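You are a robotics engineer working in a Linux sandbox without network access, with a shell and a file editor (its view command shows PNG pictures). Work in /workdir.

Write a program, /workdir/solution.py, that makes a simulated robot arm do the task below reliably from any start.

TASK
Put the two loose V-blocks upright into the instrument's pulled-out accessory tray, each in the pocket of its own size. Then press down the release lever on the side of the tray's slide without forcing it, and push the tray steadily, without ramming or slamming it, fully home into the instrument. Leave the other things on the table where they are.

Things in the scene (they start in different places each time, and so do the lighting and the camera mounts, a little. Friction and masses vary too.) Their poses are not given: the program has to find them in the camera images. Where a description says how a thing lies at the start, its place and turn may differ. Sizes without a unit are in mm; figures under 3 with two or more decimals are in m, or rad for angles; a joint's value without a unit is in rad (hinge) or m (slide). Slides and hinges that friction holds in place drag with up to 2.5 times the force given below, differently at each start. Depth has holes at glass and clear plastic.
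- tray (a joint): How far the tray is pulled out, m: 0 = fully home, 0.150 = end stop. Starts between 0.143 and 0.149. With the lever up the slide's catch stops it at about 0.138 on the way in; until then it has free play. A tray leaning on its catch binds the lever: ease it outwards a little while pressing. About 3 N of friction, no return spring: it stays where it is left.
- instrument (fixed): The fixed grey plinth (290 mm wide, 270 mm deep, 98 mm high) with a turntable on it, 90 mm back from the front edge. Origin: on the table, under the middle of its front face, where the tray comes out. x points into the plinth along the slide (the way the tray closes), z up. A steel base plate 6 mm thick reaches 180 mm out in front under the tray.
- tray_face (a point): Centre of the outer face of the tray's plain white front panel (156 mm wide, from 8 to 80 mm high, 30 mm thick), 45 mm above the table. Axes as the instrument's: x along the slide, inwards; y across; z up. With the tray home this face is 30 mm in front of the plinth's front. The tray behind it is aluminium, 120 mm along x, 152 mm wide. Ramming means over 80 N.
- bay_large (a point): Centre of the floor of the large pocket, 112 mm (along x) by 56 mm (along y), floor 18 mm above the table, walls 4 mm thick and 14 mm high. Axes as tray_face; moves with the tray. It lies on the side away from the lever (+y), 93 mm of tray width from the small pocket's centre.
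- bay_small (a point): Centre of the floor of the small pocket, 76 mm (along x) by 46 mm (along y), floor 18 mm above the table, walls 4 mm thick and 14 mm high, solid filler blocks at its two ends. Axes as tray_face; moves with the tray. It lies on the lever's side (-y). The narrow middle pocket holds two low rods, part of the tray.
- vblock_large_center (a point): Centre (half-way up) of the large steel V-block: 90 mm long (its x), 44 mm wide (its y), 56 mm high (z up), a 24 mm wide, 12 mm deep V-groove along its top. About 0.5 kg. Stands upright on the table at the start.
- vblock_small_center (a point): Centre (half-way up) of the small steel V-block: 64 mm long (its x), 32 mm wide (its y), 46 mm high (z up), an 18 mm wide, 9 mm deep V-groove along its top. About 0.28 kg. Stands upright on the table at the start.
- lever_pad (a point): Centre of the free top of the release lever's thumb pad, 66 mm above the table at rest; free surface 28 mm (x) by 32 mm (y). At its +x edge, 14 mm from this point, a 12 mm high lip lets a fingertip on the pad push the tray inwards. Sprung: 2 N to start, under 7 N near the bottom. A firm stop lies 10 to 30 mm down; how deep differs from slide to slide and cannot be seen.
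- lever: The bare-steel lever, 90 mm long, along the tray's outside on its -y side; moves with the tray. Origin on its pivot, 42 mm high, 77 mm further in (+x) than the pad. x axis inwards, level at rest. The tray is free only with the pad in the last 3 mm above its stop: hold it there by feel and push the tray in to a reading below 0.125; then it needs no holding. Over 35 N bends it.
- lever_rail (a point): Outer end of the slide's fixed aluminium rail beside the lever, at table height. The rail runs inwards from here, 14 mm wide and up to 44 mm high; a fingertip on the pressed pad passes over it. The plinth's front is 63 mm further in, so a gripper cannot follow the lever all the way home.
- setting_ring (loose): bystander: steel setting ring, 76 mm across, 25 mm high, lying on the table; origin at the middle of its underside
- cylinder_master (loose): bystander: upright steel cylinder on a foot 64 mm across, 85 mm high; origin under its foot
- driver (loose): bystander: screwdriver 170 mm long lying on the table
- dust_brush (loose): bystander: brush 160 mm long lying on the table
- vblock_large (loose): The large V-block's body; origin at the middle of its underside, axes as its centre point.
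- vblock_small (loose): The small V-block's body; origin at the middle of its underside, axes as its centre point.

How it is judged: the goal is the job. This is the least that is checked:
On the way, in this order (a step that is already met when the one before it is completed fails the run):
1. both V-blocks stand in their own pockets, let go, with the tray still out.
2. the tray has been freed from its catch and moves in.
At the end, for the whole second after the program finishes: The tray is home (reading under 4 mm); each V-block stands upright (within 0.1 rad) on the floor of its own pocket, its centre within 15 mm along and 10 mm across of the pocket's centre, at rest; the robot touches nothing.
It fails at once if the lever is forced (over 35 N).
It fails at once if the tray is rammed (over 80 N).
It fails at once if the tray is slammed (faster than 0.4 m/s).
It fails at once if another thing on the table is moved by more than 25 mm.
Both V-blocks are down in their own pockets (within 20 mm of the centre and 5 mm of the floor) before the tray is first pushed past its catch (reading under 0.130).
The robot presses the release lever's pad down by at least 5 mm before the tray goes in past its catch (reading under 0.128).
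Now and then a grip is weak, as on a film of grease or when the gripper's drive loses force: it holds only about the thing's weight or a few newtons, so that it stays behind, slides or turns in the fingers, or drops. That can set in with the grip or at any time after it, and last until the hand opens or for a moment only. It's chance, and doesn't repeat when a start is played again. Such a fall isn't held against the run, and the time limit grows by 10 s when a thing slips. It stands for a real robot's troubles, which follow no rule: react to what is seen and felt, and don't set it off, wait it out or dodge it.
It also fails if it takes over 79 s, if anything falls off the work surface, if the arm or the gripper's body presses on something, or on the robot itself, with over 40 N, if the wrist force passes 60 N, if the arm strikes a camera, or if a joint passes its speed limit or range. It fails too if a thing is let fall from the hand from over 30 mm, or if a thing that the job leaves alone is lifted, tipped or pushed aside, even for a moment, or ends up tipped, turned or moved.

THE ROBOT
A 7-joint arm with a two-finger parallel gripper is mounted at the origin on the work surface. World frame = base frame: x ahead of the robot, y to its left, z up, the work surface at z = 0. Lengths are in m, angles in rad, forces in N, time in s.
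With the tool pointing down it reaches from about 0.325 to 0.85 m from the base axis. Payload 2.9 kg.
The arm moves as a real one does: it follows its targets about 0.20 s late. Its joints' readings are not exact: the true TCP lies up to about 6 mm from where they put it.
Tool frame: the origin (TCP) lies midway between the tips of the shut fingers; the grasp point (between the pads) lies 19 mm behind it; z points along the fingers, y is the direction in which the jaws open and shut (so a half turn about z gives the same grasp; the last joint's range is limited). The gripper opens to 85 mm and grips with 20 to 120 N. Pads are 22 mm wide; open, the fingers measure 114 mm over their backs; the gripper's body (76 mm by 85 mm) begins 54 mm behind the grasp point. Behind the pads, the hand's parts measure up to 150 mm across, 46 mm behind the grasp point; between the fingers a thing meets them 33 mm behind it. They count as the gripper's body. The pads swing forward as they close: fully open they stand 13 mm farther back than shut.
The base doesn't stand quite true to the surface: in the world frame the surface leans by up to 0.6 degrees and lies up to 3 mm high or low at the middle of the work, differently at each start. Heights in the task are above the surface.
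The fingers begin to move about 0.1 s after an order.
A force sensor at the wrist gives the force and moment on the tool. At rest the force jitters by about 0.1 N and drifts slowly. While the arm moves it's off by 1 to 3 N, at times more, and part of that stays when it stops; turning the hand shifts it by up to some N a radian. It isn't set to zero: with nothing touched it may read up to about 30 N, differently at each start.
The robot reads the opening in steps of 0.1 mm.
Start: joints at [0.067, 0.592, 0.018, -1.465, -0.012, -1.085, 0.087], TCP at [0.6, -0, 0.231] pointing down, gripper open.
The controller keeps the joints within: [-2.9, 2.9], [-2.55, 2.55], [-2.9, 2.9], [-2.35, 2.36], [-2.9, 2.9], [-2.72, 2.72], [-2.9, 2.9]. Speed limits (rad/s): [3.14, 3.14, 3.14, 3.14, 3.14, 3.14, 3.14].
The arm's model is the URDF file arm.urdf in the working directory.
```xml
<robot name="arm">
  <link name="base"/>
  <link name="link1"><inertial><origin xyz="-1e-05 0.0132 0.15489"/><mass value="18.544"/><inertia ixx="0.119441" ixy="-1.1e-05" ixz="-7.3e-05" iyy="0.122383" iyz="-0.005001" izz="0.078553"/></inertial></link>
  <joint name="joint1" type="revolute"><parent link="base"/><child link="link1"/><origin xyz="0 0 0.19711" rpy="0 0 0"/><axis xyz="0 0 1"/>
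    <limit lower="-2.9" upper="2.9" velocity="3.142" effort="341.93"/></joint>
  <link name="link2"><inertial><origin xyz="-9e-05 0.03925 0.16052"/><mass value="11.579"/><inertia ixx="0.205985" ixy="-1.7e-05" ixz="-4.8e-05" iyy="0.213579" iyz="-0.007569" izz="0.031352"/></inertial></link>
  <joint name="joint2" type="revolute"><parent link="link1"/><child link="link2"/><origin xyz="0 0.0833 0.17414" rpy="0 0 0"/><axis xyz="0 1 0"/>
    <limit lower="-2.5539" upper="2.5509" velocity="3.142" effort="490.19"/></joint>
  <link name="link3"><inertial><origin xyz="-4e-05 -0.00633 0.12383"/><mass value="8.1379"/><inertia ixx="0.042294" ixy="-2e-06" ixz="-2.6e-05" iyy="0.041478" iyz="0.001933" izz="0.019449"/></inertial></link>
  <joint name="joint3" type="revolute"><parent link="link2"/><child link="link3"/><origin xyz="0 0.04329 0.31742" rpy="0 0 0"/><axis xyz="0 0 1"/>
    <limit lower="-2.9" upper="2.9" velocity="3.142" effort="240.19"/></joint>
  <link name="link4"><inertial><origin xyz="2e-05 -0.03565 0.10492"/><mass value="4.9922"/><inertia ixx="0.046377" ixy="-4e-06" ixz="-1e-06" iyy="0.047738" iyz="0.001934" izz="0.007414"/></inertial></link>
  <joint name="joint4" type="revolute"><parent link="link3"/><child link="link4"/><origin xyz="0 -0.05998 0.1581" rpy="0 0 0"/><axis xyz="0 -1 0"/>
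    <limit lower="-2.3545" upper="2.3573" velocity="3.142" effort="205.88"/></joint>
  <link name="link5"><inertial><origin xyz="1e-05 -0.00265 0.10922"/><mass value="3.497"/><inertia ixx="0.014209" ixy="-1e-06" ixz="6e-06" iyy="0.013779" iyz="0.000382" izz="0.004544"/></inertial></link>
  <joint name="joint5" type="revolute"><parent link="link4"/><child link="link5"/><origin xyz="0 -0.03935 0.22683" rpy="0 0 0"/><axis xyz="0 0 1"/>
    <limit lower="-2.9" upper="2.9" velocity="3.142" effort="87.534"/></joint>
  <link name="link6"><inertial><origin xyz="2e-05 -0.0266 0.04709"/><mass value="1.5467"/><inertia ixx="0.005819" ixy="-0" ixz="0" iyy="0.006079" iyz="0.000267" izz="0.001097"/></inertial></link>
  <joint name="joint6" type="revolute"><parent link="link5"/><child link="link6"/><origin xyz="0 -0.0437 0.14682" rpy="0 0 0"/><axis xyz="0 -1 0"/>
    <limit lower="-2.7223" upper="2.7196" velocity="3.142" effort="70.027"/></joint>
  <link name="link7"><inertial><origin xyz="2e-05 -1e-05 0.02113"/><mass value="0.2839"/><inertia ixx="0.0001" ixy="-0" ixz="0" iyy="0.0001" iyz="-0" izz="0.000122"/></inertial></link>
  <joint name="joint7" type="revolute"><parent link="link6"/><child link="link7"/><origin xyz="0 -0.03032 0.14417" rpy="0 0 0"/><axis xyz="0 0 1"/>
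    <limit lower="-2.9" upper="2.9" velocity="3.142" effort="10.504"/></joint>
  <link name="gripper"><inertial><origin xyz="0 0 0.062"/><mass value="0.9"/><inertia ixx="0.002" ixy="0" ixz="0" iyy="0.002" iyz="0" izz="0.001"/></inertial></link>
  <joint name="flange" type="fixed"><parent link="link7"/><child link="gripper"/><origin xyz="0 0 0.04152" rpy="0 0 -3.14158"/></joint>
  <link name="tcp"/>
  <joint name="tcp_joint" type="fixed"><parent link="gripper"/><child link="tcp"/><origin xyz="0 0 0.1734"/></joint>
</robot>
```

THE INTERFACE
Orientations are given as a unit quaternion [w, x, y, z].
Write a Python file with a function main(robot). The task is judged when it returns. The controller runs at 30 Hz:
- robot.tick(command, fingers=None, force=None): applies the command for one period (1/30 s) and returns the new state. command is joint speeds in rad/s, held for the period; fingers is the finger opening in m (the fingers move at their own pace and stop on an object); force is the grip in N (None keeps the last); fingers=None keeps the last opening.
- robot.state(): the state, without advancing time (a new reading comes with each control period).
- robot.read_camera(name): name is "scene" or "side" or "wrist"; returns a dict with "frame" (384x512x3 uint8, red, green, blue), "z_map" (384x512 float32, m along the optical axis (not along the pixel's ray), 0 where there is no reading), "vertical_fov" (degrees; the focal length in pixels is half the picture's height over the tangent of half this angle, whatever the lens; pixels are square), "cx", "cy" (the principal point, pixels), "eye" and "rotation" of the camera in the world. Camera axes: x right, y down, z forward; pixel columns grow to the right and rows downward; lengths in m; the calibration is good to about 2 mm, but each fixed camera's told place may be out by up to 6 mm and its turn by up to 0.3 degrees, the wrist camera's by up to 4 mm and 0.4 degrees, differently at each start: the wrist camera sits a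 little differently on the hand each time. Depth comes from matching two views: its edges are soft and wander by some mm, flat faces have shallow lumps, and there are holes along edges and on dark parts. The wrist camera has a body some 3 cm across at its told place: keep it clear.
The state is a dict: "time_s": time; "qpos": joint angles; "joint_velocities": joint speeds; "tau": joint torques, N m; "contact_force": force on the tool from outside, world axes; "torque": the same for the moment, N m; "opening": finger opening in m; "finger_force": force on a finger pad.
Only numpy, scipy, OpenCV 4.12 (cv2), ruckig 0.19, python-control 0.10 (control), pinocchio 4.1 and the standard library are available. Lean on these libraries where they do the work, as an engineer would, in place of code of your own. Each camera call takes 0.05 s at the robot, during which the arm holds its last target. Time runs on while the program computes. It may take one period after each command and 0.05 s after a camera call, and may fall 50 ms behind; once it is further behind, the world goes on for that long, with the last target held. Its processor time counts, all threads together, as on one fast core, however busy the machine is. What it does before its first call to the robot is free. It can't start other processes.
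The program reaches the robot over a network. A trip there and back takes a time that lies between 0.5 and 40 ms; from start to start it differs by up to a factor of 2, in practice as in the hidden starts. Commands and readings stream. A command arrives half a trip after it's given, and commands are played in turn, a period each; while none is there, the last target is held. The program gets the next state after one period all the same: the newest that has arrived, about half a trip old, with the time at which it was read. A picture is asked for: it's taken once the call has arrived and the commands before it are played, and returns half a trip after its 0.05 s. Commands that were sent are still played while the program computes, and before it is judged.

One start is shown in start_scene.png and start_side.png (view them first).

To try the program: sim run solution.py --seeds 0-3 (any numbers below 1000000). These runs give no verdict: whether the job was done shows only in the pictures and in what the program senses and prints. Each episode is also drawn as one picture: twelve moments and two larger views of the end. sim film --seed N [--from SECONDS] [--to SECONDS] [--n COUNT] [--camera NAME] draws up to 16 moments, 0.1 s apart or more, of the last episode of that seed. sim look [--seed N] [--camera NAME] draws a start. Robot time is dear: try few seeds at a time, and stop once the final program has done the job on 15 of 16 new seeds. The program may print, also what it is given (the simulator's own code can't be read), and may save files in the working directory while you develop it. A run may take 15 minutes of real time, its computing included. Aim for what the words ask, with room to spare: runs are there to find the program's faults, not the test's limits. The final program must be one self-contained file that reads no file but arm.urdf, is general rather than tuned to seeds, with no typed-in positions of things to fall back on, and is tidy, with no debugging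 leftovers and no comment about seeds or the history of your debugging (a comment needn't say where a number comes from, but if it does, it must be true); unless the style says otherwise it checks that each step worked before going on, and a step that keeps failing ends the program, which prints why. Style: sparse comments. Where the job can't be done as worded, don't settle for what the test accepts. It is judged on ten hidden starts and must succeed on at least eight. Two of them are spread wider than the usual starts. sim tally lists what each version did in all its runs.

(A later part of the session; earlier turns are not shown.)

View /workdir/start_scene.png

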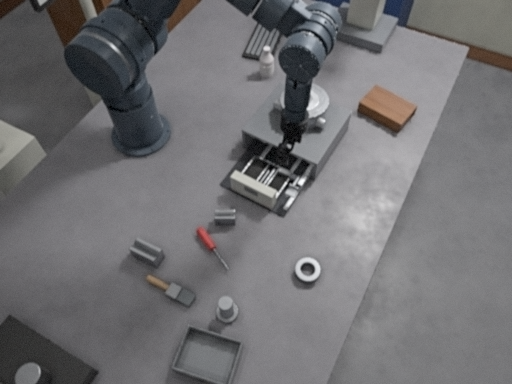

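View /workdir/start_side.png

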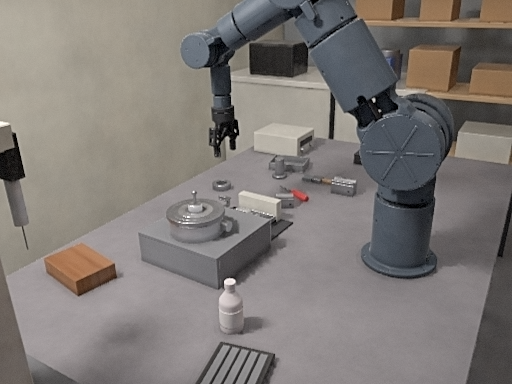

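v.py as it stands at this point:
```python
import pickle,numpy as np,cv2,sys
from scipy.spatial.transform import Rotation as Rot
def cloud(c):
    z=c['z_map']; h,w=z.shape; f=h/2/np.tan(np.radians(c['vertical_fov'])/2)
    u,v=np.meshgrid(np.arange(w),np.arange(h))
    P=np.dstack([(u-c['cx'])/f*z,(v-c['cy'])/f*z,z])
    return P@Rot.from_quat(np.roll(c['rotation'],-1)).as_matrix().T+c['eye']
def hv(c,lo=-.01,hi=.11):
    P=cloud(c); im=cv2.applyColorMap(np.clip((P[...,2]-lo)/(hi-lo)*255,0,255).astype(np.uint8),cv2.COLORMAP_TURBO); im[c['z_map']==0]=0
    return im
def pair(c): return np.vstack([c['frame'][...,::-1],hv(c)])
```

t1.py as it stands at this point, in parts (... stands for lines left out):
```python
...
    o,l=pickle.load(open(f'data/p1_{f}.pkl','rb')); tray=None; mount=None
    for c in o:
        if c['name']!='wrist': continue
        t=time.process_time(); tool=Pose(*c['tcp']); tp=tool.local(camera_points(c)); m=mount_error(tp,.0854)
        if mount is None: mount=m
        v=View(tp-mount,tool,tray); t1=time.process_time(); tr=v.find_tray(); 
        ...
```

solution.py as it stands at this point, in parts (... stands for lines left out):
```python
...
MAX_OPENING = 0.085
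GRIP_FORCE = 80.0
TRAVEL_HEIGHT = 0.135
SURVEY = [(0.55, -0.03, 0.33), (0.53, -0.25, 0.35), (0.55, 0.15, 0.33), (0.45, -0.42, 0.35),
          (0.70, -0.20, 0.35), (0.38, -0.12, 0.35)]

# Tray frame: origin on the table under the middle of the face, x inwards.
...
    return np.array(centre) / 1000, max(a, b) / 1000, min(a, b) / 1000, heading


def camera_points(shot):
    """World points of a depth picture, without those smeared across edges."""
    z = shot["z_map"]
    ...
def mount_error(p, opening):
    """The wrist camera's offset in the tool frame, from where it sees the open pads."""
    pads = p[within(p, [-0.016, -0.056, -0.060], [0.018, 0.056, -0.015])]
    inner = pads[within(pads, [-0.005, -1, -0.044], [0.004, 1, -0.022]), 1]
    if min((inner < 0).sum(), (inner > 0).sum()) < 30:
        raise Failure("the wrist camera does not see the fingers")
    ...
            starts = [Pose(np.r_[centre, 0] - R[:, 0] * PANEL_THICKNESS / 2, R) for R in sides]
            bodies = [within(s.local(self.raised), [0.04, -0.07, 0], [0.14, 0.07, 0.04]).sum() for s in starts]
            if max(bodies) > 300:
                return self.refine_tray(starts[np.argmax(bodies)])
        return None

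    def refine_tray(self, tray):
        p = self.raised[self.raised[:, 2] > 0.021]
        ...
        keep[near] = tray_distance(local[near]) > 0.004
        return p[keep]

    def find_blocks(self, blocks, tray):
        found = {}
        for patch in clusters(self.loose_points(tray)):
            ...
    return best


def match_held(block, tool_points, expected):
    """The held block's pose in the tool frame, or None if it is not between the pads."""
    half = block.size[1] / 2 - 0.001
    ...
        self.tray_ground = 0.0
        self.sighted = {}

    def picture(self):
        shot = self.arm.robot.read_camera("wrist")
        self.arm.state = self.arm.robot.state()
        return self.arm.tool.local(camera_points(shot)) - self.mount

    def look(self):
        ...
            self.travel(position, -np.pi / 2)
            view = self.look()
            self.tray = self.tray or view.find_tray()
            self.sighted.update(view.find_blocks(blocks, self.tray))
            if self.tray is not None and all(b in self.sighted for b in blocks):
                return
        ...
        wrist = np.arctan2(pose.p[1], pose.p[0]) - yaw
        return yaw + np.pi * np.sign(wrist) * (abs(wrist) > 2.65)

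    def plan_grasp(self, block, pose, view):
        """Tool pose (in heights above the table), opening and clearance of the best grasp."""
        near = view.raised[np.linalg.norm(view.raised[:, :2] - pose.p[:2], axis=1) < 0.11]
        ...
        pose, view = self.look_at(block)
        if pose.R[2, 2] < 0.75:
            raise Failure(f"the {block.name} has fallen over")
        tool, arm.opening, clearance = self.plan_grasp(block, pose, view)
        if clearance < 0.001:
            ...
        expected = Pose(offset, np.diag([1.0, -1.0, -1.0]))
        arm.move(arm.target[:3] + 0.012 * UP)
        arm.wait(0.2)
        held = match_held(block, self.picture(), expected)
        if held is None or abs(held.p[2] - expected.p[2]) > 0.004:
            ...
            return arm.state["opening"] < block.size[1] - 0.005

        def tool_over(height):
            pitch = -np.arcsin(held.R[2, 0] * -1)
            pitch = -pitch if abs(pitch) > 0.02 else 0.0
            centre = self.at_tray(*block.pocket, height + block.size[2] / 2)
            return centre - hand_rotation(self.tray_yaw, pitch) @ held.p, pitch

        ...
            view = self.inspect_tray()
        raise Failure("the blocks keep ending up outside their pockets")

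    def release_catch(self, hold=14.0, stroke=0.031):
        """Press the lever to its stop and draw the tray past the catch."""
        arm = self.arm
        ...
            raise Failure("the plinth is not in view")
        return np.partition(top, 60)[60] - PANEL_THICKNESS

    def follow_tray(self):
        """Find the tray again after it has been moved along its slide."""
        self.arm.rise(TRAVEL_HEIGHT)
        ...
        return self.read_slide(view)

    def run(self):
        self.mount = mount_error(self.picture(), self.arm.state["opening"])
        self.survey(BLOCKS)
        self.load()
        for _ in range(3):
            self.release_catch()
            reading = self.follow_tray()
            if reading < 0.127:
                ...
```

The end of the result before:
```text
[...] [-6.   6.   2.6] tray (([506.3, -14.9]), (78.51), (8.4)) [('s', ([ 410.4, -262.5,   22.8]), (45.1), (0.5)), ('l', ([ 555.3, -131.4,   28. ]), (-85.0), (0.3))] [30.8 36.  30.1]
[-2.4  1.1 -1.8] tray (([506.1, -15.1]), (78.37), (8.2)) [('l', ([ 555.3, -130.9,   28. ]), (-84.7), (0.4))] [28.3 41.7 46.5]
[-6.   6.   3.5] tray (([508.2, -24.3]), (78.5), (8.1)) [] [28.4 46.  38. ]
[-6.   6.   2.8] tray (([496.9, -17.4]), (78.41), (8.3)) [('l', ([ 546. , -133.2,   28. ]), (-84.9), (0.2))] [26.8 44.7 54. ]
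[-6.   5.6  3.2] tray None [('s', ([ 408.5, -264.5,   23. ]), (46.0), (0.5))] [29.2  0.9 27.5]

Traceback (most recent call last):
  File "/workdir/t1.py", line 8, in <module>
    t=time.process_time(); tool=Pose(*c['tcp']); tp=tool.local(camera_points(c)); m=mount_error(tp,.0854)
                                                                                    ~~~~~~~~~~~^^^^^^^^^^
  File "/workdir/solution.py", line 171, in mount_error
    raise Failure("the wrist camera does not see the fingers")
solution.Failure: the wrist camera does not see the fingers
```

```bash
cd /workdir; python3 - <<'E'
s=open('solution.py').read()
s=s.replace('def camera_points(shot):','def camera_points(shot, max_slope=4.5):').replace('< 4.5 * z','< max_slope * z')
s=s.replace('''    def picture(self):''','''    def picture(self, **options):''').replace('camera_points(shot)) -','camera_points(shot, **options)) -')
s=s.replace('mount_error(self.picture(),','mount_error(self.picture(max_slope=15),')
open('solution.py','w').write(s)
E
sed -i 's/m=mount_error(tp,/m=mount_error(tool.local(camera_points(c,15)),/' t1.py;OMP_NUM_THREADS=1 python3 t1.py | sed 's/np.float64//g;s/array//g'
```

```text
[-2.4  1.  -1.7] tray (([503.1, -19.8]), (78.57), (4.0)) [('s', ([ 405.9, -267.6,   23.1]), (47.2), (0.6)), ('l', ([ 551.7, -135.6,   28. ]), (-85.0), (0.4))] [67.1 43.9 37.4]
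[-2.3  0.9 -2. ] tray None [('s', ([ 405.1, -269.1,   23. ]), (45.8), (0.4)), ('l', ([ 551. , -135.5,   28.2]), (-84.6), (0.5))] [40.3  2.4 21.2]
[-2.5  1.  -1.9] tray (([502.6, -19.4]), (78.5), (4.4)) [('s', ([ 407. , -267.1,   22.8]), (45.1), (0.5)), ('l', ([ 551.9, -136. ,   28.1]), (-85.0), (0.3))] [44.7 41.6 30.5]
[-2.4  1.  -1.9] tray (([502.9, -19.8]), (78.44), (4.2)) [('l', ([ 551.9, -135.5,   28. ]), (-84.7), (0.4))] [39.1 45.3 54.3]
[-2.6  0.8 -1.4] tray (([503.6, -20.9]), (78.45), (4.0)) [] [43.  51.7 47.1]
[-2.7  1.1 -2.4] tray (([501.6, -20.8]), (78.44), (4.3)) [('l', ([ 550.6, -136.5,   28. ]), (-84.9), (0.2))] [49.1 51.5 61.5]
[-2.7  0.9 -2. ] tray None [('s', ([ 405.2, -269.2,   23. ]), (46.2), (0.4))] [41.3  0.9 28.9]

[-1.7 -2.9 -1.1] tray (([492.9,   0.5]), (99.91), (2.1)) [] [42.  51.4 54.4]
[-1.6 -3.3 -0.8] tray None [('s', ([ 573.1, -235.4,   22.9]), (79.2), (0.7))] [42.3  2.5 44.9]
[-1.7 -3.2 -0.6] tray (([492.8,   0.5]), (99.91), (2.4)) [('s', ([ 574.1, -233. ,   22.8]), (78.9), (0.3))] [40.9 49.8 64.2]
[-1.6 -3.  -0.9] tray (([492.6,   0.5]), (99.86), (2.0)) [] [42.4 51.8 30.6]
[-2.  -3.5 -0.4] tray (([493.4,   0.1]), (100.01), (2.0)) [] [41.6 46.9 30.3]
[-1.9 -3.2 -1.5] tray (([492.5,   0.2]), (100.09), (1.9)) [] [40.1 44.9 29.1]
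[-1.9 -3.2 -1.1] tray None [('s', ([ 572.8, -237.2,   22.9]), (78.7), (0.2))] [38.9  2.2 49. ]

[-5.8  4.9  1.7] tray (([578.2, -43.9]), (80.13), (4.2)) [('l', ([ 592.8, -221.9,   28.1]), (37.8), (1.4))] [37.7 45.6 51.6]
[-4.9  4.2  2.5] tray (([577.8, -46. ]), (80.22), (2.8)) [('s', ([ 417.2, -207.4,   22.6]), (-14.8), (0.7)), ('l', ([ 590.3, -225.9,   28. ]), (38.4), (0.2))] [38.1 43.6 26.3]
[-5.5  4.6  3.3] tray (([578.3, -44.4]), (80.2), (4.5)) [('s', ([ 416.8, -204.7,   23.1]), (-14.7), (0.5)), ('l', ([ 592.4, -222.1,   27.7]), (38.4), (0.2))] [38.  51.5 34.7]
[-2.8  0.3 -0.2] tray (([577.9, -43.5]), (80.04), (4.1)) [('s', ([ 417.5, -204.2,   22.9]), (-14.0), (0.5))] [42.2 43.4 54.3]
[-5.4  4.2  3.1] tray (([579.9, -51. ]), (80.61), (4.1)) [] [38.9 45.2 29.6]
[-6.   4.9  2.5] tray (([571. , -44.6]), (80.31), (3.8)) [] [36.8 42.5 43.5]
[-5.5  4.6  2.6] tray None [('s', ([ 417. , -206.4,   22.8]), (-14.5), (0.4)), ('l', ([ 594.5, -222.2,   28. ]), (38.0), (0.5))] [40.6  2.4 22.3]
```

```bash
cd /workdir; python3 - <<'E'
s=open('solution.py').read()
s=s.replace('[-0.005, -1, -0.044], [0.004, 1, -0.022]','[-0.009, -1, -0.044], [-0.002, 1, -0.022]')
open('solution.py','w').write(s)
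from v import *
o,l=pickle.load(open('data/p1_91433.pkl','rb'))
cv2.imwrite('m.png',np.hstack([pair(o[i]) for i in (3,4,8)]))
E
OMP_NUM_THREADS=1 python3 t1.py | sed 's/np.float64//g;s/array//g' | cut -c1-70
```

View /workdir/m.png

```text
[-2.4  1.  -1.7] tray (([503.1, -19.8]), (78.57), (4.0)) [('s', ([ 405
[-2.4  0.9 -2.1] tray None [('s', ([ 405.1, -269.1,   23. ]), (45.8), 
[-2.5  1.  -1.9] tray (([502.6, -19.4]), (78.5), (4.4)) [('s', ([ 407.
[-2.4  1.  -1.9] tray (([502.9, -19.8]), (78.44), (4.2)) [('l', ([ 551
[-2.6  0.7 -1.3] tray (([503.6, -20.9]), (78.45), (4.0)) [] [34.3 42.2
[-2.6  1.1 -2.4] tray (([501.6, -20.8]), (78.44), (4.3)) [('l', ([ 550
[-2.7  0.9 -2. ] tray None [('s', ([ 405.2, -269.2,   23. ]), (46.2), 

[-1.7 -2.9 -1.2] tray (([492.9,   0.6]), (99.98), (2.0)) [] [33.8 40.3
[-1.6 -3.3 -0.8] tray None [('s', ([ 573.2, -235.4,   22.9]), (78.9), 
[-1.7 -3.1 -0.6] tray (([492.7,   0.3]), (99.88), (2.4)) [('s', ([ 574
[-1.6 -3.  -0.9] tray (([492.7,   0.7]), (99.91), (2.0)) [] [32.5 39.9
[-2.  -3.5 -0.4] tray (([493.8,   0.2]), (100.09), (1.9)) [] [35.2 44.
[-1.9 -3.2 -1.5] tray (([492.5,   0.1]), (100.06), (1.9)) [] [33.7 39.
[-1.9 -3.2 -1.1] tray None [('s', ([ 572.8, -237.2,   22.9]), (78.7), 

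[-2.9  0.2  0. ] tray (([575.1, -48.4]), (79.86), (2.6)) [('l', ([ 589
[-2.8 -0.   0.3] tray (([575. , -50.7]), (80.23), (1.2)) [('s', ([ 414
[-2.9  0.   0.2] tray (([575.3, -49.1]), (80.16), (2.9)) [('s', ([ 414
[-2.7  0.1 -0.1] tray (([575. , -48.5]), (79.91), (2.5)) [('s', ([ 414
[-3.1 -0.3  0.8] tray (([575. , -48.1]), (80.49), (2.4)) [] [36.2 41.7
[-3.  -0.1 -0.2] tray (([575.6, -47.6]), (80.25), (2.1)) [] [36.3 42.4
[-3.  -0.  -0.1] tray None [('s', ([ 414.1, -211.1,   22.8]), (-14.5),
```

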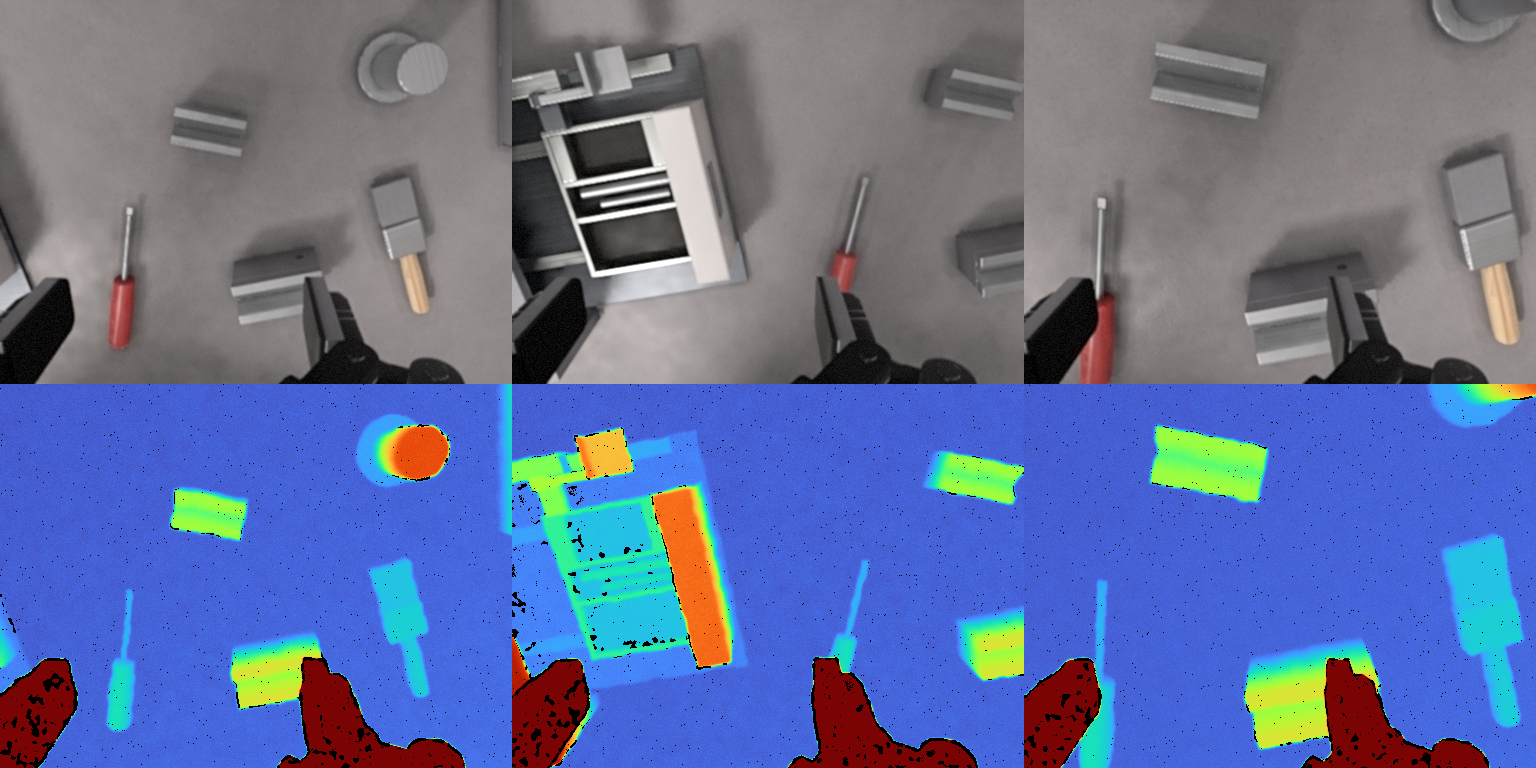

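```bash
cd /workdir; python3 - <<'E'
s=open('solution.py').read()
s=s.replace('''SURVEY = [(0.55, -0.03, 0.33), (0.53, -0.25, 0.35), (0.55, 0.15, 0.33), (0.45, -0.42, 0.35),
          (0.70, -0.20, 0.35), (0.38, -0.12, 0.35)]''','''SURVEY = [(0.52, -0.26, 0.33), (0.55, -0.05, 0.33), (0.45, -0.42, 0.33), (0.70, -0.20, 0.33),
          (0.55, 0.15, 0.33), (0.38, -0.12, 0.33)]''')
s=s.replace('''        self.survey(BLOCKS)
        self.load()''','''        self.tray = View(self.picture(), self.arm.tool, None).find_tray()
        if self.tray is None:
            self.survey([])
        self.load()''')
s=s.replace("self.sighted.update(view.find_blocks(blocks, self.tray))","self.sighted.update(view.find_blocks(BLOCKS, self.tray))")
s=s.replace('''            pitch = -np.arcsin(held.R[2, 0] * -1)
            pitch = -pitch if abs(pitch) > 0.02 else 0.0
''','''            pitch = -np.arcsin(held.R[2, 0])
            pitch = pitch if abs(pitch) > 0.02 else 0.0
''')
open('solution.py','w').write(s)
E
cat > dev_tail.py <<'E'

import pickle as _pk, glob as _gl
np.set_printoptions(precision=1,suppress=True,linewidth=200)
_main=main; _log=[]; _shots=[]; _ev=[]; _J=[None]
def _fmt(r):
    if isinstance(r,Pose): return f"P{r.p*1000} yaw{np.degrees(r.yaw):.1f} tilt{np.degrees(np.arccos(min(1,abs(r.R[2,2])))):.1f}"
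    if isinstance(r,dict): return ' | '.join(k.name[0]+' '+_fmt(v)+(' T'+str(_J[0].tray.local(v.p)*1000) if _J[0].tray else '') for k,v in r.items())
    if isinstance(r,tuple): return ' '.join(_fmt(x) for x in r)
    if isinstance(r,float): return f"{r*1000:.1f}"
    if isinstance(r,np.ndarray): return str(r*1000)
    return '' if isinstance(r,View) else str(r)
def _wrap(o,n):
    f=o[n] if isinstance(o,dict) else getattr(o,n)
    def g(*a,**k):
        if isinstance(a[0],Job): _J[0]=a[0]
        r=f(*a,**k); t=_J[0].arm.state['time_s']; _ev.append((t,n))
        extra=''
        if n=='feed': extra=f" left {(a[1]-a[0].tool.p)*1000} F{a[0].force}"
        print(f"{t:5.1f} {n}: {_fmt(r)}{extra}"); return r
    if isinstance(o,dict): o[n]=g
    else: setattr(o,n,g)
_init=Job.__init__
def _i(s,r): _init(s,r); _J[0]=s
Job.__init__=_i
for _n in ('mount_error','match_held'): _wrap(globals(),_n)
for _n in ('refine_tray','find_blocks'): _wrap(View,_n)
for _n in ('plan_grasp','release_catch','follow_tray'): _wrap(Job,_n)
for _n in ('feed',): _wrap(Arm,_n)
_step=Arm.step
def _s(s,t):
    _step(s,t); _log.append(np.r_[s.state['time_s'],t,s.tool.p,s.force,s.state['opening'],s.state['finger_force'],s.state['contact_force'],s.state['torque']])
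Arm.step=_s
_cp=camera_points
def camera_points(shot,**k):
    j=_J[0]; _shots.append(dict(shot,t=j.arm.state['time_s'],tcp=(j.arm.tool.p,j.arm.tool.R),mount=j.mount,tray=j.tray and (j.tray.p,j.tray.R))); return _cp(shot,**k)
def main(robot):
    try: _main(robot)
    finally:
        import os,time
        n='data/r%d.pkl'%(int(time.time()*1000)%10**8); print('log',n)
        _pk.dump(dict(log=np.array(_log),shots=_shots,ev=_ev),open(n,'wb'))
E
cat > go.sh <<'E'
cat solution.py dev_tail.py > dev.py; sim run dev.py --seeds $1
E
sh go.sh 0-1
```

```text
seed 0: ran (46.96 s, 0.42 s of it while the program computed)
  peaks (forces smoothed over 0.04 s; joint_speed as a share of its limit): {'wrist_N': 26.61, 'joint_speed': 0.52}
  printed:
      0.1 mount_error: [-2.3  0.9 -1.7]
      0.1 refine_tray: P[502.7 -19.5   0. ] yaw78.5 tilt0.0
      2.2 refine_tray: P[504.1 -20.1   0. ] yaw78.6 tilt0.0
      2.2 find_blocks: 
      4.1 find_blocks: s P[ 405.4 -272.4   23.1] yaw44.9 tilt1.5 T[-266.9   46.8   23.1] | l P[ 552.9 -137.9   28.1] yaw94.8 tilt0.3 T[-105.8  -71.2   28.1]
      5.5 find_blocks: l P[ 551.9 -136.9   28.2] yaw95.2 tilt0.1 T[-105.   -70.    28.2]
      5.5 plan_grasp: P[ 551.9 -136.9   24.7] yaw-84.8 tilt0.0 62.1 29.1
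      7.2 feed: False left [ 0.4  0.2 -8.6] F[0.4 0.4 0.7]
      8.2 match_held: P[-0.3  0.  -0.5] yaw0.0 tilt0.1
     10.9 match_held: P[ 0.   0.  -2.8] yaw0.0 tilt0.2
     12.8 feed: True left [-0.2  0.1 -5.4] F[-2.   1.1 12. ]
     15.1 refine_tray: P[504.3 -20.8   0. ] yaw78.8 tilt0.0
     15.1 find_blocks: l P[480.2  77.3  46.1] yaw78.5 tilt0.1 T[91.6 42.7 46.1]
     17.1 find_blocks: s P[ 405.7 -271.1   23.2] yaw46.5 tilt0.3 T[-264.7   48.    23.2]
     17.1 plan_grasp: P[ 405.7 -271.1   21. ] yaw-133.5 tilt0.0 50.2 1000.0
     18.6 feed: False left [ 0.9 -0.2 -9.4] F[-0.2  0.   0.3]
     19.7 match_held: P[-0.3  0.   0.5] yaw0.0 tilt0.3
     22.6 match_held: P[-0.6  0.  -1.1] yaw0.0 tilt0.4
     24.4 feed: True left [-1.5 -0.2 -5.4] F[-1.9  1.3 11.2]
     26.6 refine_tray: P[504.3 -20.7   0. ] yaw78.7 tilt0.0
     26.6 find_blocks: l P[480.3  78.   46.2] yaw78.9 tilt0.3 T[92.1 42.9 46.2] | s P[573.6  63.1  41.1] yaw78.5 tilt0.3 T[ 95.8 -51.5  41.1]
     29.3 feed: False left [ 0.7 -0.1 -2.5] F[-0.7 -1.3  2. ]
     31.7 feed: True left [ -1.   -1.6 -19.1] F[ 4.4 -1.5 12.2]
     35.0 release_catch: None
     36.7 follow_tray: 118.1
     39.0 feed: False left [  0.2   0.6 -10.3] F[0.2 0.1 0.3]
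     39.6 feed: False left [2.9 7.1 1.2] F[0.4 0.5 0.2]
     43.3 feed: False left [ 1.2  8.4 -0.1] F[ -5.  -14.8  -1.6]
     45.7 follow_tray: -0.1
    done: both blocks are in their pockets and the tray is home
    log data/r24647492.pkl
seed 1: ran (46.93 s, 0.42 s of it while the program computed)
  peaks (forces smoothed over 0.04 s; joint_speed as a share of its limit): {'wrist_N': 29.07, 'joint_speed': 0.55}
  printed:
      0.1 mount_error: [-1.7 -3.2 -0.8]
      0.1 refine_tray: P[492.9   0.3   0. ] yaw99.9 tilt0.0
      2.0 refine_tray: P[493.1   1.3   0. ] yaw99.9 tilt0.0
      2.0 find_blocks: 
      3.9 find_blocks: l P[ 411.3 -304.2   27.9] yaw101.1 tilt0.1 T[-286.9  133.    27.9] | s P[ 573.5 -235.6   23. ] yaw79.3 tilt0.8 T[-247.2  -38.5   23. ]
      5.4 find_blocks: l P[ 409.8 -301.3   27.9] yaw102.1 tilt0.0 T[-283.8  134.    27.9]
      5.4 plan_grasp: P[ 409.8 -301.3   24.4] yaw-77.9 tilt0.0 62.0 1000.0
      7.0 feed: False left [ 0.4 -0.1 -8.5] F[ 0.5 -0.1  0.4]
      8.1 match_held: P[ 0.1  0.  -0.5] yaw0.0 tilt0.2
     11.2 match_held: P[ 0.3  0.  -2.5] yaw0.0 tilt0.2
     13.1 feed: True left [-0.2  0.1 -4.9] F[-3.5  1.1 22.1]
     15.4 refine_tray: P[492.9   1.2   0. ] yaw99.8 tilt0.0
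     15.4 find_blocks: l P[434.7  83.5  45.8] yaw100.2 tilt0.2 T[91.  43.3 45.8]
     17.3 find_blocks: s P[ 573.4 -235.3   22.9] yaw79.1 tilt0.4 T[-246.8  -38.9   22.9]
     17.3 plan_grasp: P[ 573.4 -235.3   20.8] yaw-100.9 tilt0.0 50.3 1000.0
     18.9 feed: False left [ 1.2  1.  -9.5] F[-0.3 -0.2  0.9]
     19.9 match_held: P[-0.9  0.   1. ] yaw0.0 tilt0.0
     22.9 match_held: P[-1.6  0.  -1. ] yaw0.0 tilt0.1
     24.8 feed: True left [-0.   0.  -4.6] F[-2.4  1.6 14.1]
     27.0 refine_tray: P[493.3   0.9   0. ] yaw100.1 tilt0.0
     27.0 find_blocks: l P[434.8  83.2  45.9] yaw100.1 tilt0.5 T[91.3 43.  45.9] | s P[525.6 102.8  40.9] yaw100.2 tilt0.3 T[ 94.6 -49.8  40.9]
     29.7 feed: False left [ 0.7 -0.8 -2.4] F[0.1 0.1 1.3]
     31.6 feed: True left [ -1.2  -3.9 -22.2] F[-6.6  1.5 10.8]
     34.9 release_catch: None
     36.8 follow_tray: 117.8
     39.0 feed: False left [  0.5   0.1 -10.2] F[-0.9  0.6  0.8]
     39.6 feed: False left [-1.5  6.7  0.7] F[0.1 0.2 0.5]
     43.4 feed: False left [ 1.1  9.1 -0.9] F[ -4.6 -17.8 -13.9]
     45.6 follow_tray: 0.4
    done: both blocks are in their pockets and the tray is home
    log data/r24648249.pkl
seed 0 drawn, picture: /workdir/pics/film_7_0.png
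seed 1 drawn, picture: /workdir/pics/film_7_1.png
2 run
```

View /workdir/pics/film_7_0.png

```bash
cd /workdir; cat > tr.py <<'E'
import pickle,sys,numpy as np
np.set_printoptions(precision=1,suppress=True,linewidth=200)
d=pickle.load(open(sys.argv[1],'rb')); l=d['log']; a,b=map(float,sys.argv[2:4]); k=int(sys.argv[4]) if len(sys.argv)>4 else 2
p,R=d['shots'][3]['tray']
for r in l[(l[:,0]>=a)&(l[:,0]<=b)][::k]: print(f"{r[0]:.2f}",(r[1:4]-p)@R*1000,(r[6:9]-p)@R*1000,r[9:12]@R,f"{r[12]*1000:.1f} {r[13]:.1f}")
E
python3 tr.py data/r24648249.pkl 29.5 35 3; echo; python3 tr.py data/r24648249.pkl 39.5 44.3 3;echo; python3 tr.py data/r24648249.pkl 7 14 3
```

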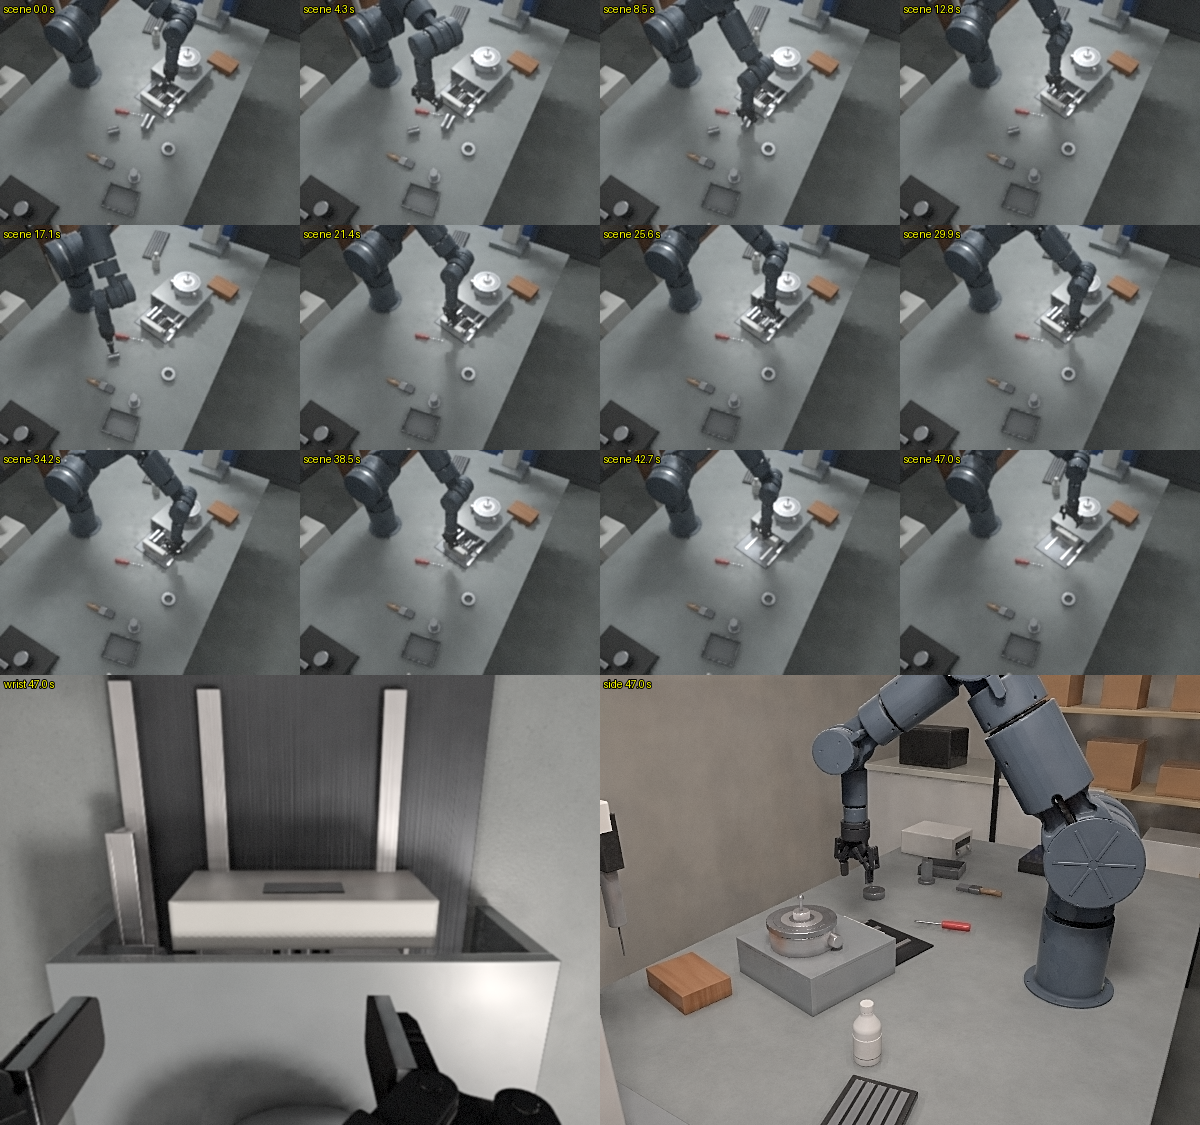

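```text
29.50 [  57.4 -114.4   67. ] [  56.2 -114.3   71. ] [ 0.4  0.  -0.3] 0.0 0.0
29.60 [  57.2 -114.5   65.8] [  56.2 -114.2   68.8] [ 0.1 -0.3 -0.2] 0.0 0.0
29.70 [  56.9 -114.6   65.2] [  55.9 -114.3   67.4] [0.2 0.3 1.5] 0.0 0.8
29.80 [  56.6 -114.7   64.4] [  55.6 -114.3   66.4] [-0.2  0.5  1.7] 0.0 0.9
29.90 [  56.4 -114.9   63.6] [  55.4 -114.3   65.6] [-0.5  0.2  1.9] 0.0 1.0
30.00 [  56.1 -115.    62.9] [  55.1 -114.3   64.7] [-0.7 -0.3  2.1] 0.0 1.1
30.10 [  55.9 -115.1   62.1] [  54.9 -114.2   63.8] [-1.  -0.5  2.5] -0.0 1.3
30.20 [  55.7 -115.2   61.3] [  54.6 -114.2   62.9] [-1.3 -1.1  2.5] -0.0 1.4
30.30 [  55.5 -115.4   60.5] [  54.4 -114.1   62. ] [-1.6 -2.   2.8] -0.0 1.5
30.40 [  55.3 -115.5   59.7] [  54.2 -114.1   61.2] [-1.9 -2.7  2.9] -0.0 1.6
30.50 [  55.2 -115.7   59. ] [  54.  -114.    60.3] [-2.4 -3.5  3.2] -0.0 1.7
30.60 [  55.  -115.9   58.2] [  54.1 -113.6   59.3] [-2.2 -3.2  3.3] -0.0 1.8
30.70 [  54.8 -116.1   57.4] [  53.9 -113.7   58.5] [-1.9 -1.   3.4] -0.0 1.8
30.80 [  54.7 -116.4   56.6] [  53.8 -113.9   57.8] [-1.9  0.7  3.6] 0.0 1.8
30.90 [  54.5 -116.6   55.8] [  53.7 -113.9   57.1] [-1.9  2.1  3.7] 0.0 1.8
31.00 [  54.3 -116.7   55. ] [  53.6 -114.6   56.2] [-1.5  3.4  3.5] 0.0 1.8
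31.10 [  54.1 -116.7   54.3] [  53.7 -115.4   55.7] [-0.9  3.3  3.3] 0.0 1.8
31.20 [  53.9 -116.6   53.5] [  53.6 -116.1   55.1] [-0.2  3.5  3.6] 0.0 1.8
31.30 [  53.7 -116.3   52.7] [  53.5 -116.4   54.4] [-0.1  3.5  3.6] 0.0 1.7
31.40 [  53.4 -116.    51.9] [  53.3 -116.6   53.8] [0.3 3.5 3.7] 0.0 1.7
31.50 [  53.2 -115.6   51.2] [  53.2 -116.7   53.3] [1.5 4.8 7.3] 0.0 3.3
31.60 [  53.5 -115.4   53.1] [  53.1 -116.8   53. ] [ 2.6  6.2 10.8] 0.0 5.0
31.70 [  53.5 -115.4   51.8] [  53.  -116.8   52.9] [ 3.3  6.7 11.9] 0.0 5.4
31.80 [  53.5 -115.4   51.7] [  53.  -116.8   52.9] [ 3.9  6.3 11.7] 0.0 5.3
31.90 [  53.5 -115.4   51.6] [  53.  -116.8   52.9] [ 4.  6. 11.] 0.0 5.0
32.00 [  53.6 -115.4   51.5] [  53.  -116.8   52.9] [ 4.4  5.7 10.8] 0.0 4.8
32.10 [  54.3 -115.4   51.4] [  53.  -116.7   52.9] [ 4.8  5.5 10.3] 0.0 4.7
32.20 [  55.5 -115.4   51.2] [  53.  -116.7   52.9] [ 5.1  5.2 10.2] 0.0 4.5
32.30 [  57.  -115.4   51.1] [  53.  -116.7   53. ] [3.6 4.7 9.8] 0.0 4.4
32.40 [  58.5 -115.4   50.9] [  53.2 -116.8   53.1] [0.7 5.4 8.6] 0.0 4.2
32.50 [  60.  -115.3   50.7] [  53.3 -116.8   53.2] [-2.4  5.6  7.6] 0.0 3.9
32.60 [  61.5 -115.3   50.5] [  53.3 -116.8   53.1] [-5.4  5.1 12.5] 0.0 6.7
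32.70 [  63.  -115.3   50.4] [  53.4 -116.7   53.1] [-8.6  4.4 13.6] 0.0 7.4
32.80 [  64.5 -115.3   50.4] [  54.2 -116.7   53.1] [-8.7  3.9 13.3] 0.0 7.3
32.90 [  66.  -115.3   50.4] [  55.7 -116.7   53.1] [-8.6  3.8 13.6] 0.0 7.5
33.00 [  67.5 -115.3   50.4] [  57.1 -116.7   53.1] [-9.2  4.1 14. ] 0.0 7.6
33.10 [  69.  -115.3   50.4] [  58.8 -116.8   53. ] [-8.9  4.9 14.4] 0.0 8.0
33.20 [  70.5 -115.3   50.4] [  60.1 -116.8   53. ] [-9.4  5.6 15.1] 0.0 8.2
33.30 [  72.  -115.3   50.4] [  61.5 -116.8   53. ] [-9.4  5.3 15.2] 0.0 8.3
33.40 [  73.5 -115.3   50.5] [  63.1 -116.8   53. ] [-9.3  5.5 14.6] 0.0 8.2
33.50 [  75.  -115.3   50.5] [  64.6 -116.8   53. ] [-9.1  5.4 14.9] 0.0 8.2
33.60 [  76.5 -115.3   50.5] [  66.2 -116.8   53. ] [-9.   5.3 14.6] 0.0 8.1
33.70 [  78.  -115.3   50.6] [  67.7 -116.8   53. ] [-8.8  4.9 14.7] 0.0 8.1
33.80 [  79.5 -115.3   50.6] [  69.2 -116.8   53. ] [-9.1  4.8 14.4] 0.0 8.0
33.90 [  81.  -115.3   50.6] [  70.7 -116.8   53. ] [-9.1  4.8 14.5] 0.0 8.0
34.00 [  82.5 -115.3   50.6] [  72.3 -116.8   53. ] [-9.5  4.6 14.5] 0.0 8.0
34.10 [  84.  -115.2   50.6] [  73.8 -116.7   53. ] [-9.   4.5 14.4] 0.0 8.0
34.20 [  85.5 -115.2   50.7] [  75.3 -116.7   53. ] [-9.2  4.5 14.4] 0.0 8.0
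34.30 [  86.5 -115.2   50.7] [  76.8 -116.7   53. ] [-9.3  4.3 14.6] 0.0 8.0
34.40 [  86.5 -115.2   50.7] [  78.3 -116.7   53. ] [-9.   4.1 14.3] 0.0 8.1
34.50 [  86.3 -115.2   52. ] [  79.1 -116.7   53. ] [-8.9  3.8 14.8] 0.0 8.1
34.60 [  85.7 -115.2   58.7] [  79.3 -116.7   53. ] [-8.9  3.8 14.7] 0.0 8.0
34.70 [  84.9 -115.2   66.6] [  79.3 -116.7   53. ] [-8.7  3.7 14.6] 0.0 8.0
34.80 [  84.5 -115.2   70.9] [  79.7 -116.6   53.7] [-6.7  2.6  4.4] 0.0 2.9
34.90 [  84.5 -115.2   71.2] [  81.4 -116.6   58.7] [-1.9  1.8  2.8] 0.0 1.5
35.00 [  84.5 -115.2   74.3] [  81.8 -116.1   63.8] [-0.3  0.6  0. ] 0.0 0.0

39.52 [17.5 -0.4 56.3] [ 9.1 -0.1 56.9] [-0.   0.2  0.8] 0.0 0.0
39.62 [20.  -0.4 56.4] [12.7 -0.3 56.8] [-0.2 -0.   0.7] 0.0 0.0
39.72 [22.4 -0.3 56.5] [15.6 -0.4 56.7] [-6.3  0.6 -1.6] -0.0 2.9
39.82 [28.  -0.2 56.7] [17.4 -0.4 56.7] [-6.8  0.1  2.1] -0.0 3.4
39.92 [34.  -0.1 56.8] [21.1 -0.4 56.7] [-7.6  0.4  6.8] 0.0 3.5
40.02 [40. -0. 57.] [26.5 -0.4 56.4] [-7.2  0.3  7. ] 0.0 3.5
40.12 [46.   0.1 57.2] [32.5 -0.4 56.2] [-6.4  0.7  7.6] -0.0 3.5
40.22 [52.   0.2 57.5] [38.8 -0.4 55.9] [-6.1 -0.5  7.5] -0.0 3.4
40.32 [58.   0.3 57.8] [45.  -0.4 55.7] [-6.8 -1.   7.8] 0.0 3.5
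40.42 [64.   0.4 58.1] [51.3 -0.4 55.6] [-6.9 -1.7  7.8] 0.0 3.4
40.52 [70.   0.6 58.5] [57.6 -0.4 55.4] [-6.8 -1.9  6.9] 0.0 3.4
40.62 [76.   0.7 58.9] [63.9 -0.3 55.3] [-7.1 -2.4  6.7] 0.0 3.4
40.72 [82.   0.8 59.3] [70.1 -0.3 55.3] [-6.9 -2.7  6.6] 0.0 3.4
40.82 [88.   0.9 59.8] [76.4 -0.3 55.2] [-6.6 -3.   7.1] 0.0 3.4
40.92 [94.   1.1 60.2] [81.9 -0.2 55.3] [-6.8 -4.3  3.4] 0.0 3.5
41.02 [100.    1.2  60.6] [87.8 -0.2 55.3] [-6.5 -4.8  1.5] 0.0 3.4
41.12 [106.    1.3  61.1] [94.  -0.2 55.3] [-6.6 -6.3  0.8] 0.0 3.4
41.22 [112.    1.4  61.5] [100.1  -0.1  55.3] [-7.1 -7.5 -1.3] 0.0 3.4
41.32 [118.    1.5  61.9] [106.    0.3  55.4] [-6.6 -6.3  0.2] 0.0 3.4
41.42 [124.    1.5  62.3] [111.8   0.7  55.4] [-6.9 -6.   0.8] 0.0 3.4
41.52 [128.8   1.4  62.7] [117.7   1.2  55.5] [-7.3 -6.5  1.2] 0.0 3.4
41.62 [130.7   1.3  63.1] [123.5   1.8  55.7] [-6.2 -4.8 -2.9] 0.0 3.3
41.72 [131.5   1.   63.4] [127.7   2.2  56. ] [-5.4 -3.9 -3.1] 0.0 3.0
41.82 [132.3   0.6  63.7] [129.6   2.3  56.1] [-6.2 -3.7 -3.4] 0.0 3.1
41.92 [133.1   0.2  63.9] [130.5   2.5  56.2] [-6.  -3.3 -3.7] 0.0 3.1
42.02 [133.9  -0.2  64.2] [131.1   2.7  56.4] [-5.9 -4.1 -2.9] 0.0 3.1
42.12 [134.7  -0.7  64.3] [131.5   3.1  56.6] [-6.3 -4.6 -2. ] 0.0 3.1
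42.22 [135.5  -1.2  64.5] [131.9   3.4  56.8] [-6.1 -4.7 -1.4] 0.0 3.1
42.32 [136.3  -1.8  64.6] [132.4   3.5  56.8] [-6.1 -3.2 -3.8] 0.0 3.1
42.42 [137.1  -2.4  64.7] [132.8   3.7  57. ] [-6.1 -1.8 -4.9] 0.0 3.1
42.52 [137.9  -3.   64.8] [133.3   3.7  57.2] [-6.1 -0.9 -5.4] 0.0 3.1
42.62 [138.8  -3.6  64.8] [133.7   3.8  57.3] [-6.1  0.5 -5.6] 0.0 3.1
42.72 [139.6  -4.3  64.8] [134.1   3.7  57.5] [-6.1  1.7 -5.3] 0.0 3.1
42.82 [140.4  -4.9  64.8] [134.6   3.7  57.8] [-5.8  3.1 -4.4] 0.0 2.9
42.92 [141.2  -5.5  64.7] [134.6   3.4  58.1] [-6.3  4.5 -3.6] 0.0 3.1
43.02 [142.   -6.   64.5] [135.6   3.1  58.2] [-6.5  5.9 -1.2] 0.0 3.2
43.12 [142.8  -6.6  64.4] [135.7   3.1  58.3] [-10.5   6.5  -5.9] 0.0 5.3
43.22 [143.6  -7.1  64.2] [135.7   3.1  58.3] [-13.1   6.8  -9.6] 0.0 6.6
43.32 [144.4  -7.6  64. ] [135.7   3.2  58.3] [-15.8   7.4 -13. ] 0.0 7.9
43.42 [144.5  -7.8  64. ] [135.7   3.2  58.4] [-18.6   7.8 -16.2] 0.0 9.2
43.52 [144.4  -7.8  64. ] [135.7   3.2  58.4] [-19.9   8.4 -17.8] 0.0 9.9
43.62 [141.4  -7.8  64. ] [135.7   3.2  58.4] [-20.6   8.5 -17.8] 0.0 10.2
43.72 [134.1  -7.8  64. ] [135.7   3.2  58.4] [-21.4   8.8 -17. ] 0.0 10.6
43.82 [129.7  -7.9  64. ] [135.6   3.   58.3] [-12.9  12.1  -5.3] 0.0 6.5
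43.92 [129.5  -7.9  64. ] [135.4  -1.8  59.2] [ 0.2 -0.8  1.2] -0.0 0.0
44.02 [129.5  -7.9  67.1] [133.   -1.5  58.6] [0.1 0.8 0.5] 0.0 0.0
44.12 [129.5  -7.9  79.9] [130.9  -5.   60.1] [ 0.1 -0.4 -0.1] 0.0 0.0
44.22 [129.5  -7.9 100.3] [129.5  -4.9  66.8] [-0.5  0.5 -0.3] 0.0 0.0

7.01 [-282.7  133.5   28.1] [-283.6  134.4   38.2] [-0.4  0.1  0.5] 62.0 0.0
7.11 [-282.7  133.5   27.7] [-283.5  134.4   32.6] [ 0.3 -0.1  0.6] 62.0 0.0
7.21 [-282.7  133.5   27.7] [-283.2  134.7   29.1] [-0.3  0.1  0.1] 62.0 0.0
7.31 [-282.7  133.5   27.7] [-283.5  134.5   28.3] [-0.4  0.   0.4] 53.8 0.0
7.41 [-282.7  133.5   27.7] [-284.5  133.4   28.9] [-4.6 -3.8 -3.5] 42.8 84.2
7.51 [-282.7  133.5   27.8] [-284.4  133.4   28.7] [ 0.9 -2.1 14.8] 42.8 86.6
7.61 [-282.7  133.5   30.7] [-284.4  133.4   28.7] [ 2.  -1.3 15.4] 42.8 86.7
7.71 [-282.7  133.5   36.9] [-284.4  133.4   28.7] [ 2.8 -1.4 16.2] 42.8 86.7
7.81 [-282.7  133.5   39.7] [-284.4  133.4   28.7] [ 1.6 -0.9  6.7] 42.8 86.0
7.91 [-282.7  133.5   39.7] [-284.1  133.8   30.4] [-0.9 -0.4 -5. ] 42.8 84.3
8.01 [-282.7  133.5   39.7] [-282.9  134.8   34.4] [ 0.3  0.3 -4.5] 42.8 84.4
8.17 [-282.7  133.5   40.1] [-284.   134.    38.6] [-0.4 -0.2 -4.5] 42.8 84.4
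8.27 [-282.7  133.5   45.9] [-284.   134.2   39.4] [-0.4 -0.2 -4.9] 42.8 84.4
8.37 [-282.7  133.5   62.6] [-283.2  134.8   41. ] [-0.4 -0.  -5.5] 42.8 84.3
8.47 [-282.7  133.5   86.7] [-281.6  136.4   48.4] [-0.4 -0.4 -6.7] 42.8 84.3
8.57 [-282.7  133.5  110.2] [-279.5  138.4   64.6] [-0.3 -0.3 -6. ] 42.8 84.3
8.67 [-282.7  133.5  125.3] [-278.4  139.2   86.1] [ 0.6  0.9 -5.4] 42.8 84.3
8.77 [-282.7  133.5  129.8] [-280.   137.2  107.9] [-0.6 -0.8 -3.4] 42.8 84.3
8.87 [-282.7  133.5  130. ] [-280.9  136.4  122.2] [-0.4  0.6 -3.2] 42.8 84.3
8.97 [-279.6  132.7  130. ] [-282.   135.4  127.6] [-0.6 -0.3 -4. ] 42.8 84.3
9.07 [-267.   129.7  130. ] [-281.8  135.8  127.9] [-0.8 -0.  -5.1] 42.8 84.3
9.17 [-242.6  123.8  130. ] [-279.1  133.3  129. ] [-2.3  0.4 -5. ] 42.8 84.3
9.27 [-206.8  115.3  130. ] [-263.9  130.2  130.6] [-0.8  0.9 -4.5] 42.8 84.4
9.37 [-164.  105.  130.] [-239.4  124.5  130.9] [-3.4  0.8 -4.5] 42.8 84.4
9.47 [-120.1   94.4  130. ] [-204.4  114.5  131.3] [-0.5  0.6 -5.1] 42.8 84.4
9.57 [-76.3  83.9 130. ] [-163.6  103.4  131.9] [ 0.  -0.4 -3.8] 42.8 84.3
9.67 [-32.4  73.4 130. ] [-120.8   92.2  132.3] [-1.1 -0.5 -4.6] 42.8 84.3
9.77 [ 10.7  63.1 130. ] [-77.4  81.2 132.5] [-0.4 -0.3 -3.6] 42.8 84.3
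9.87 [ 47.3  54.3 130. ] [-34.   70.5 132.6] [-0.2 -1.  -4. ] 42.8 84.3
9.97 [ 72.7  48.2 130. ] [  7.4  60.9 132.5] [ 1.2 -1.2 -5.6] 42.8 84.3
10.07 [ 86.3  44.9 130. ] [ 41.1  56.5 132.6] [ 1.1 -1.1 -4.8] 42.8 84.3
10.17 [ 90.  44. 130.] [ 64.5  50.6 133.9] [ 1.8 -0.5 -3.9] 42.8 84.3
10.27 [ 90.1  44.  130. ] [ 77.5  45.9 135.4] [ 0.6 -1.  -3.9] 42.8 84.3
10.37 [ 90.1  44.  126.9] [ 83.3  44.2 134.9] [-0.1 -0.7 -4. ] 42.8 84.3
10.47 [ 90.1  44.  114.8] [ 86.2  44.7 132.1] [-0.2 -0.5 -4. ] 42.8 84.3
10.57 [90.1 44.  98.1] [ 88.1  45.6 126.2] [-0.5  2.2 -4.3] 42.8 84.3
10.67 [90.1 44.  84.6] [ 90.8  38.1 115. ] [ 0.  -2.7 -3.3] 42.8 84.3
10.77 [90.1 44.  80.2] [92.1 40.2 99.4] [ 0.6  0.5 -5.6] 42.8 84.3
10.87 [90.1 44.  80. ] [91.5 42.1 87.3] [ 0.2  0.4 -5.7] 42.8 84.3
10.97 [90.1 44.  80. ] [90.4 43.4 82.1] [-0.3  0.2 -5. ] 42.8 84.3
11.07 [90.1 44.  80. ] [89.7 43.1 81.4] [-0.3 -0.1 -4.2] 42.8 84.3
11.22 [90.1 44.  79.6] [89.5 43.5 80.7] [-0.3 -0.2 -4.5] 42.8 84.3
11.32 [90.2 44.  75.8] [89.5 43.7 80.3] [-0.2 -0.  -4.6] 42.8 84.3
11.42 [90.3 44.  73.1] [89.3 42.8 79.9] [-0.4 -0.4 -4.3] 42.8 84.3
11.52 [90.3 44.  73. ] [89.4 42.6 77.2] [-0.5 -0.4 -4.8] 42.8 84.3
11.62 [90.3 44.  73. ] [89.3 43.9 74.4] [-0.3  0.4 -5.1] 42.8 84.3
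11.72 [90.5 44.  70.5] [89.2 44.1 73.4] [-0.3  0.   0. ] 42.8 84.3
11.82 [90.7 44.  67.5] [89.3 43.4 72.8] [ 0.  -0.2  0.5] 42.8 84.3
11.92 [90.9 44.2 64.5] [89.5 43.3 70.7] [ 0.2 -0.3  0.5] 42.8 84.3
12.02 [91.  44.3 61.5] [89.7 43.7 67.6] [-0.3 -0.7  0.1] 42.8 84.3
12.12 [91.1 44.3 58.5] [89.8 44.1 64.4] [ 0.2 -0.3 -0.1] 42.8 84.3
12.22 [91.2 44.3 55.5] [89.9 44.1 61.4] [ 0.1 -0.4  0.5] 42.8 84.3
12.32 [91.2 44.2 52.5] [90.  44.1 58.5] [-0.1 -0.2  0.1] 42.8 84.3
12.42 [91.3 44.2 49.5] [90.1 44.  55.5] [-0.1  0.   0.6] 42.8 84.3
12.52 [91.3 44.2 48.2] [90.2 44.  52.6] [0.2 0.  0.8] 42.8 84.3
12.62 [91.3 44.2 47.2] [90.2 44.2 50. ] [ 0.1 -0.2  0.3] 42.8 84.3
12.72 [91.3 44.2 46.2] [90.2 44.2 48.5] [-0.   0.1  0.5] 42.8 84.3
12.82 [91.3 44.1 45.2] [90.2 44.  47.6] [ 0.1 -0.2  0.3] 42.8 84.3
12.92 [91.3 44.2 44.2] [90.3 43.8 46.7] [ 0.1 -0.3  0.4] 42.8 84.3
13.02 [91.3 44.2 43.2] [90.1 43.8 45.9] [ 1.7  2.5 15.6] 42.8 86.3
13.12 [91.3 44.2 45.9] [90.1 43.8 45.9] [ 3.4  4.9 30.6] 42.8 88.1
13.22 [91.3 44.2 45.9] [90.1 43.8 45.9] [ 3.3  5.2 31.9] 42.8 88.2
13.32 [91.3 44.2 45.9] [90.2 43.8 45.4] [ 0.2 -0.7  5.6] 46.4 0.0
13.42 [91.3 44.2 45.9] [90.1 44.  45.3] [-0.2 -0.   5.9] 59.5 0.0
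13.52 [91.3 44.2 45.9] [90.1 44.4 44.8] [0.1 0.3 5.1] 60.0 0.0
13.62 [91.3 44.2 47.3] [90.2 43.9 45.1] [ 0.  -0.2  5.4] 60.0 0.0
13.72 [91.3 44.2 56.4] [90.2 43.8 45. ] [ 0.  -0.2  5.3] 72.8 0.0
13.82 [91.3 44.2 76.4] [90.2 43.5 46.5] [-0.5 -1.   3.6] 84.6 0.0
13.92 [ 91.3  44.2 100.9] [90.  47.6 57.1] [0.  0.5 4.5] 85.0 0.0
```

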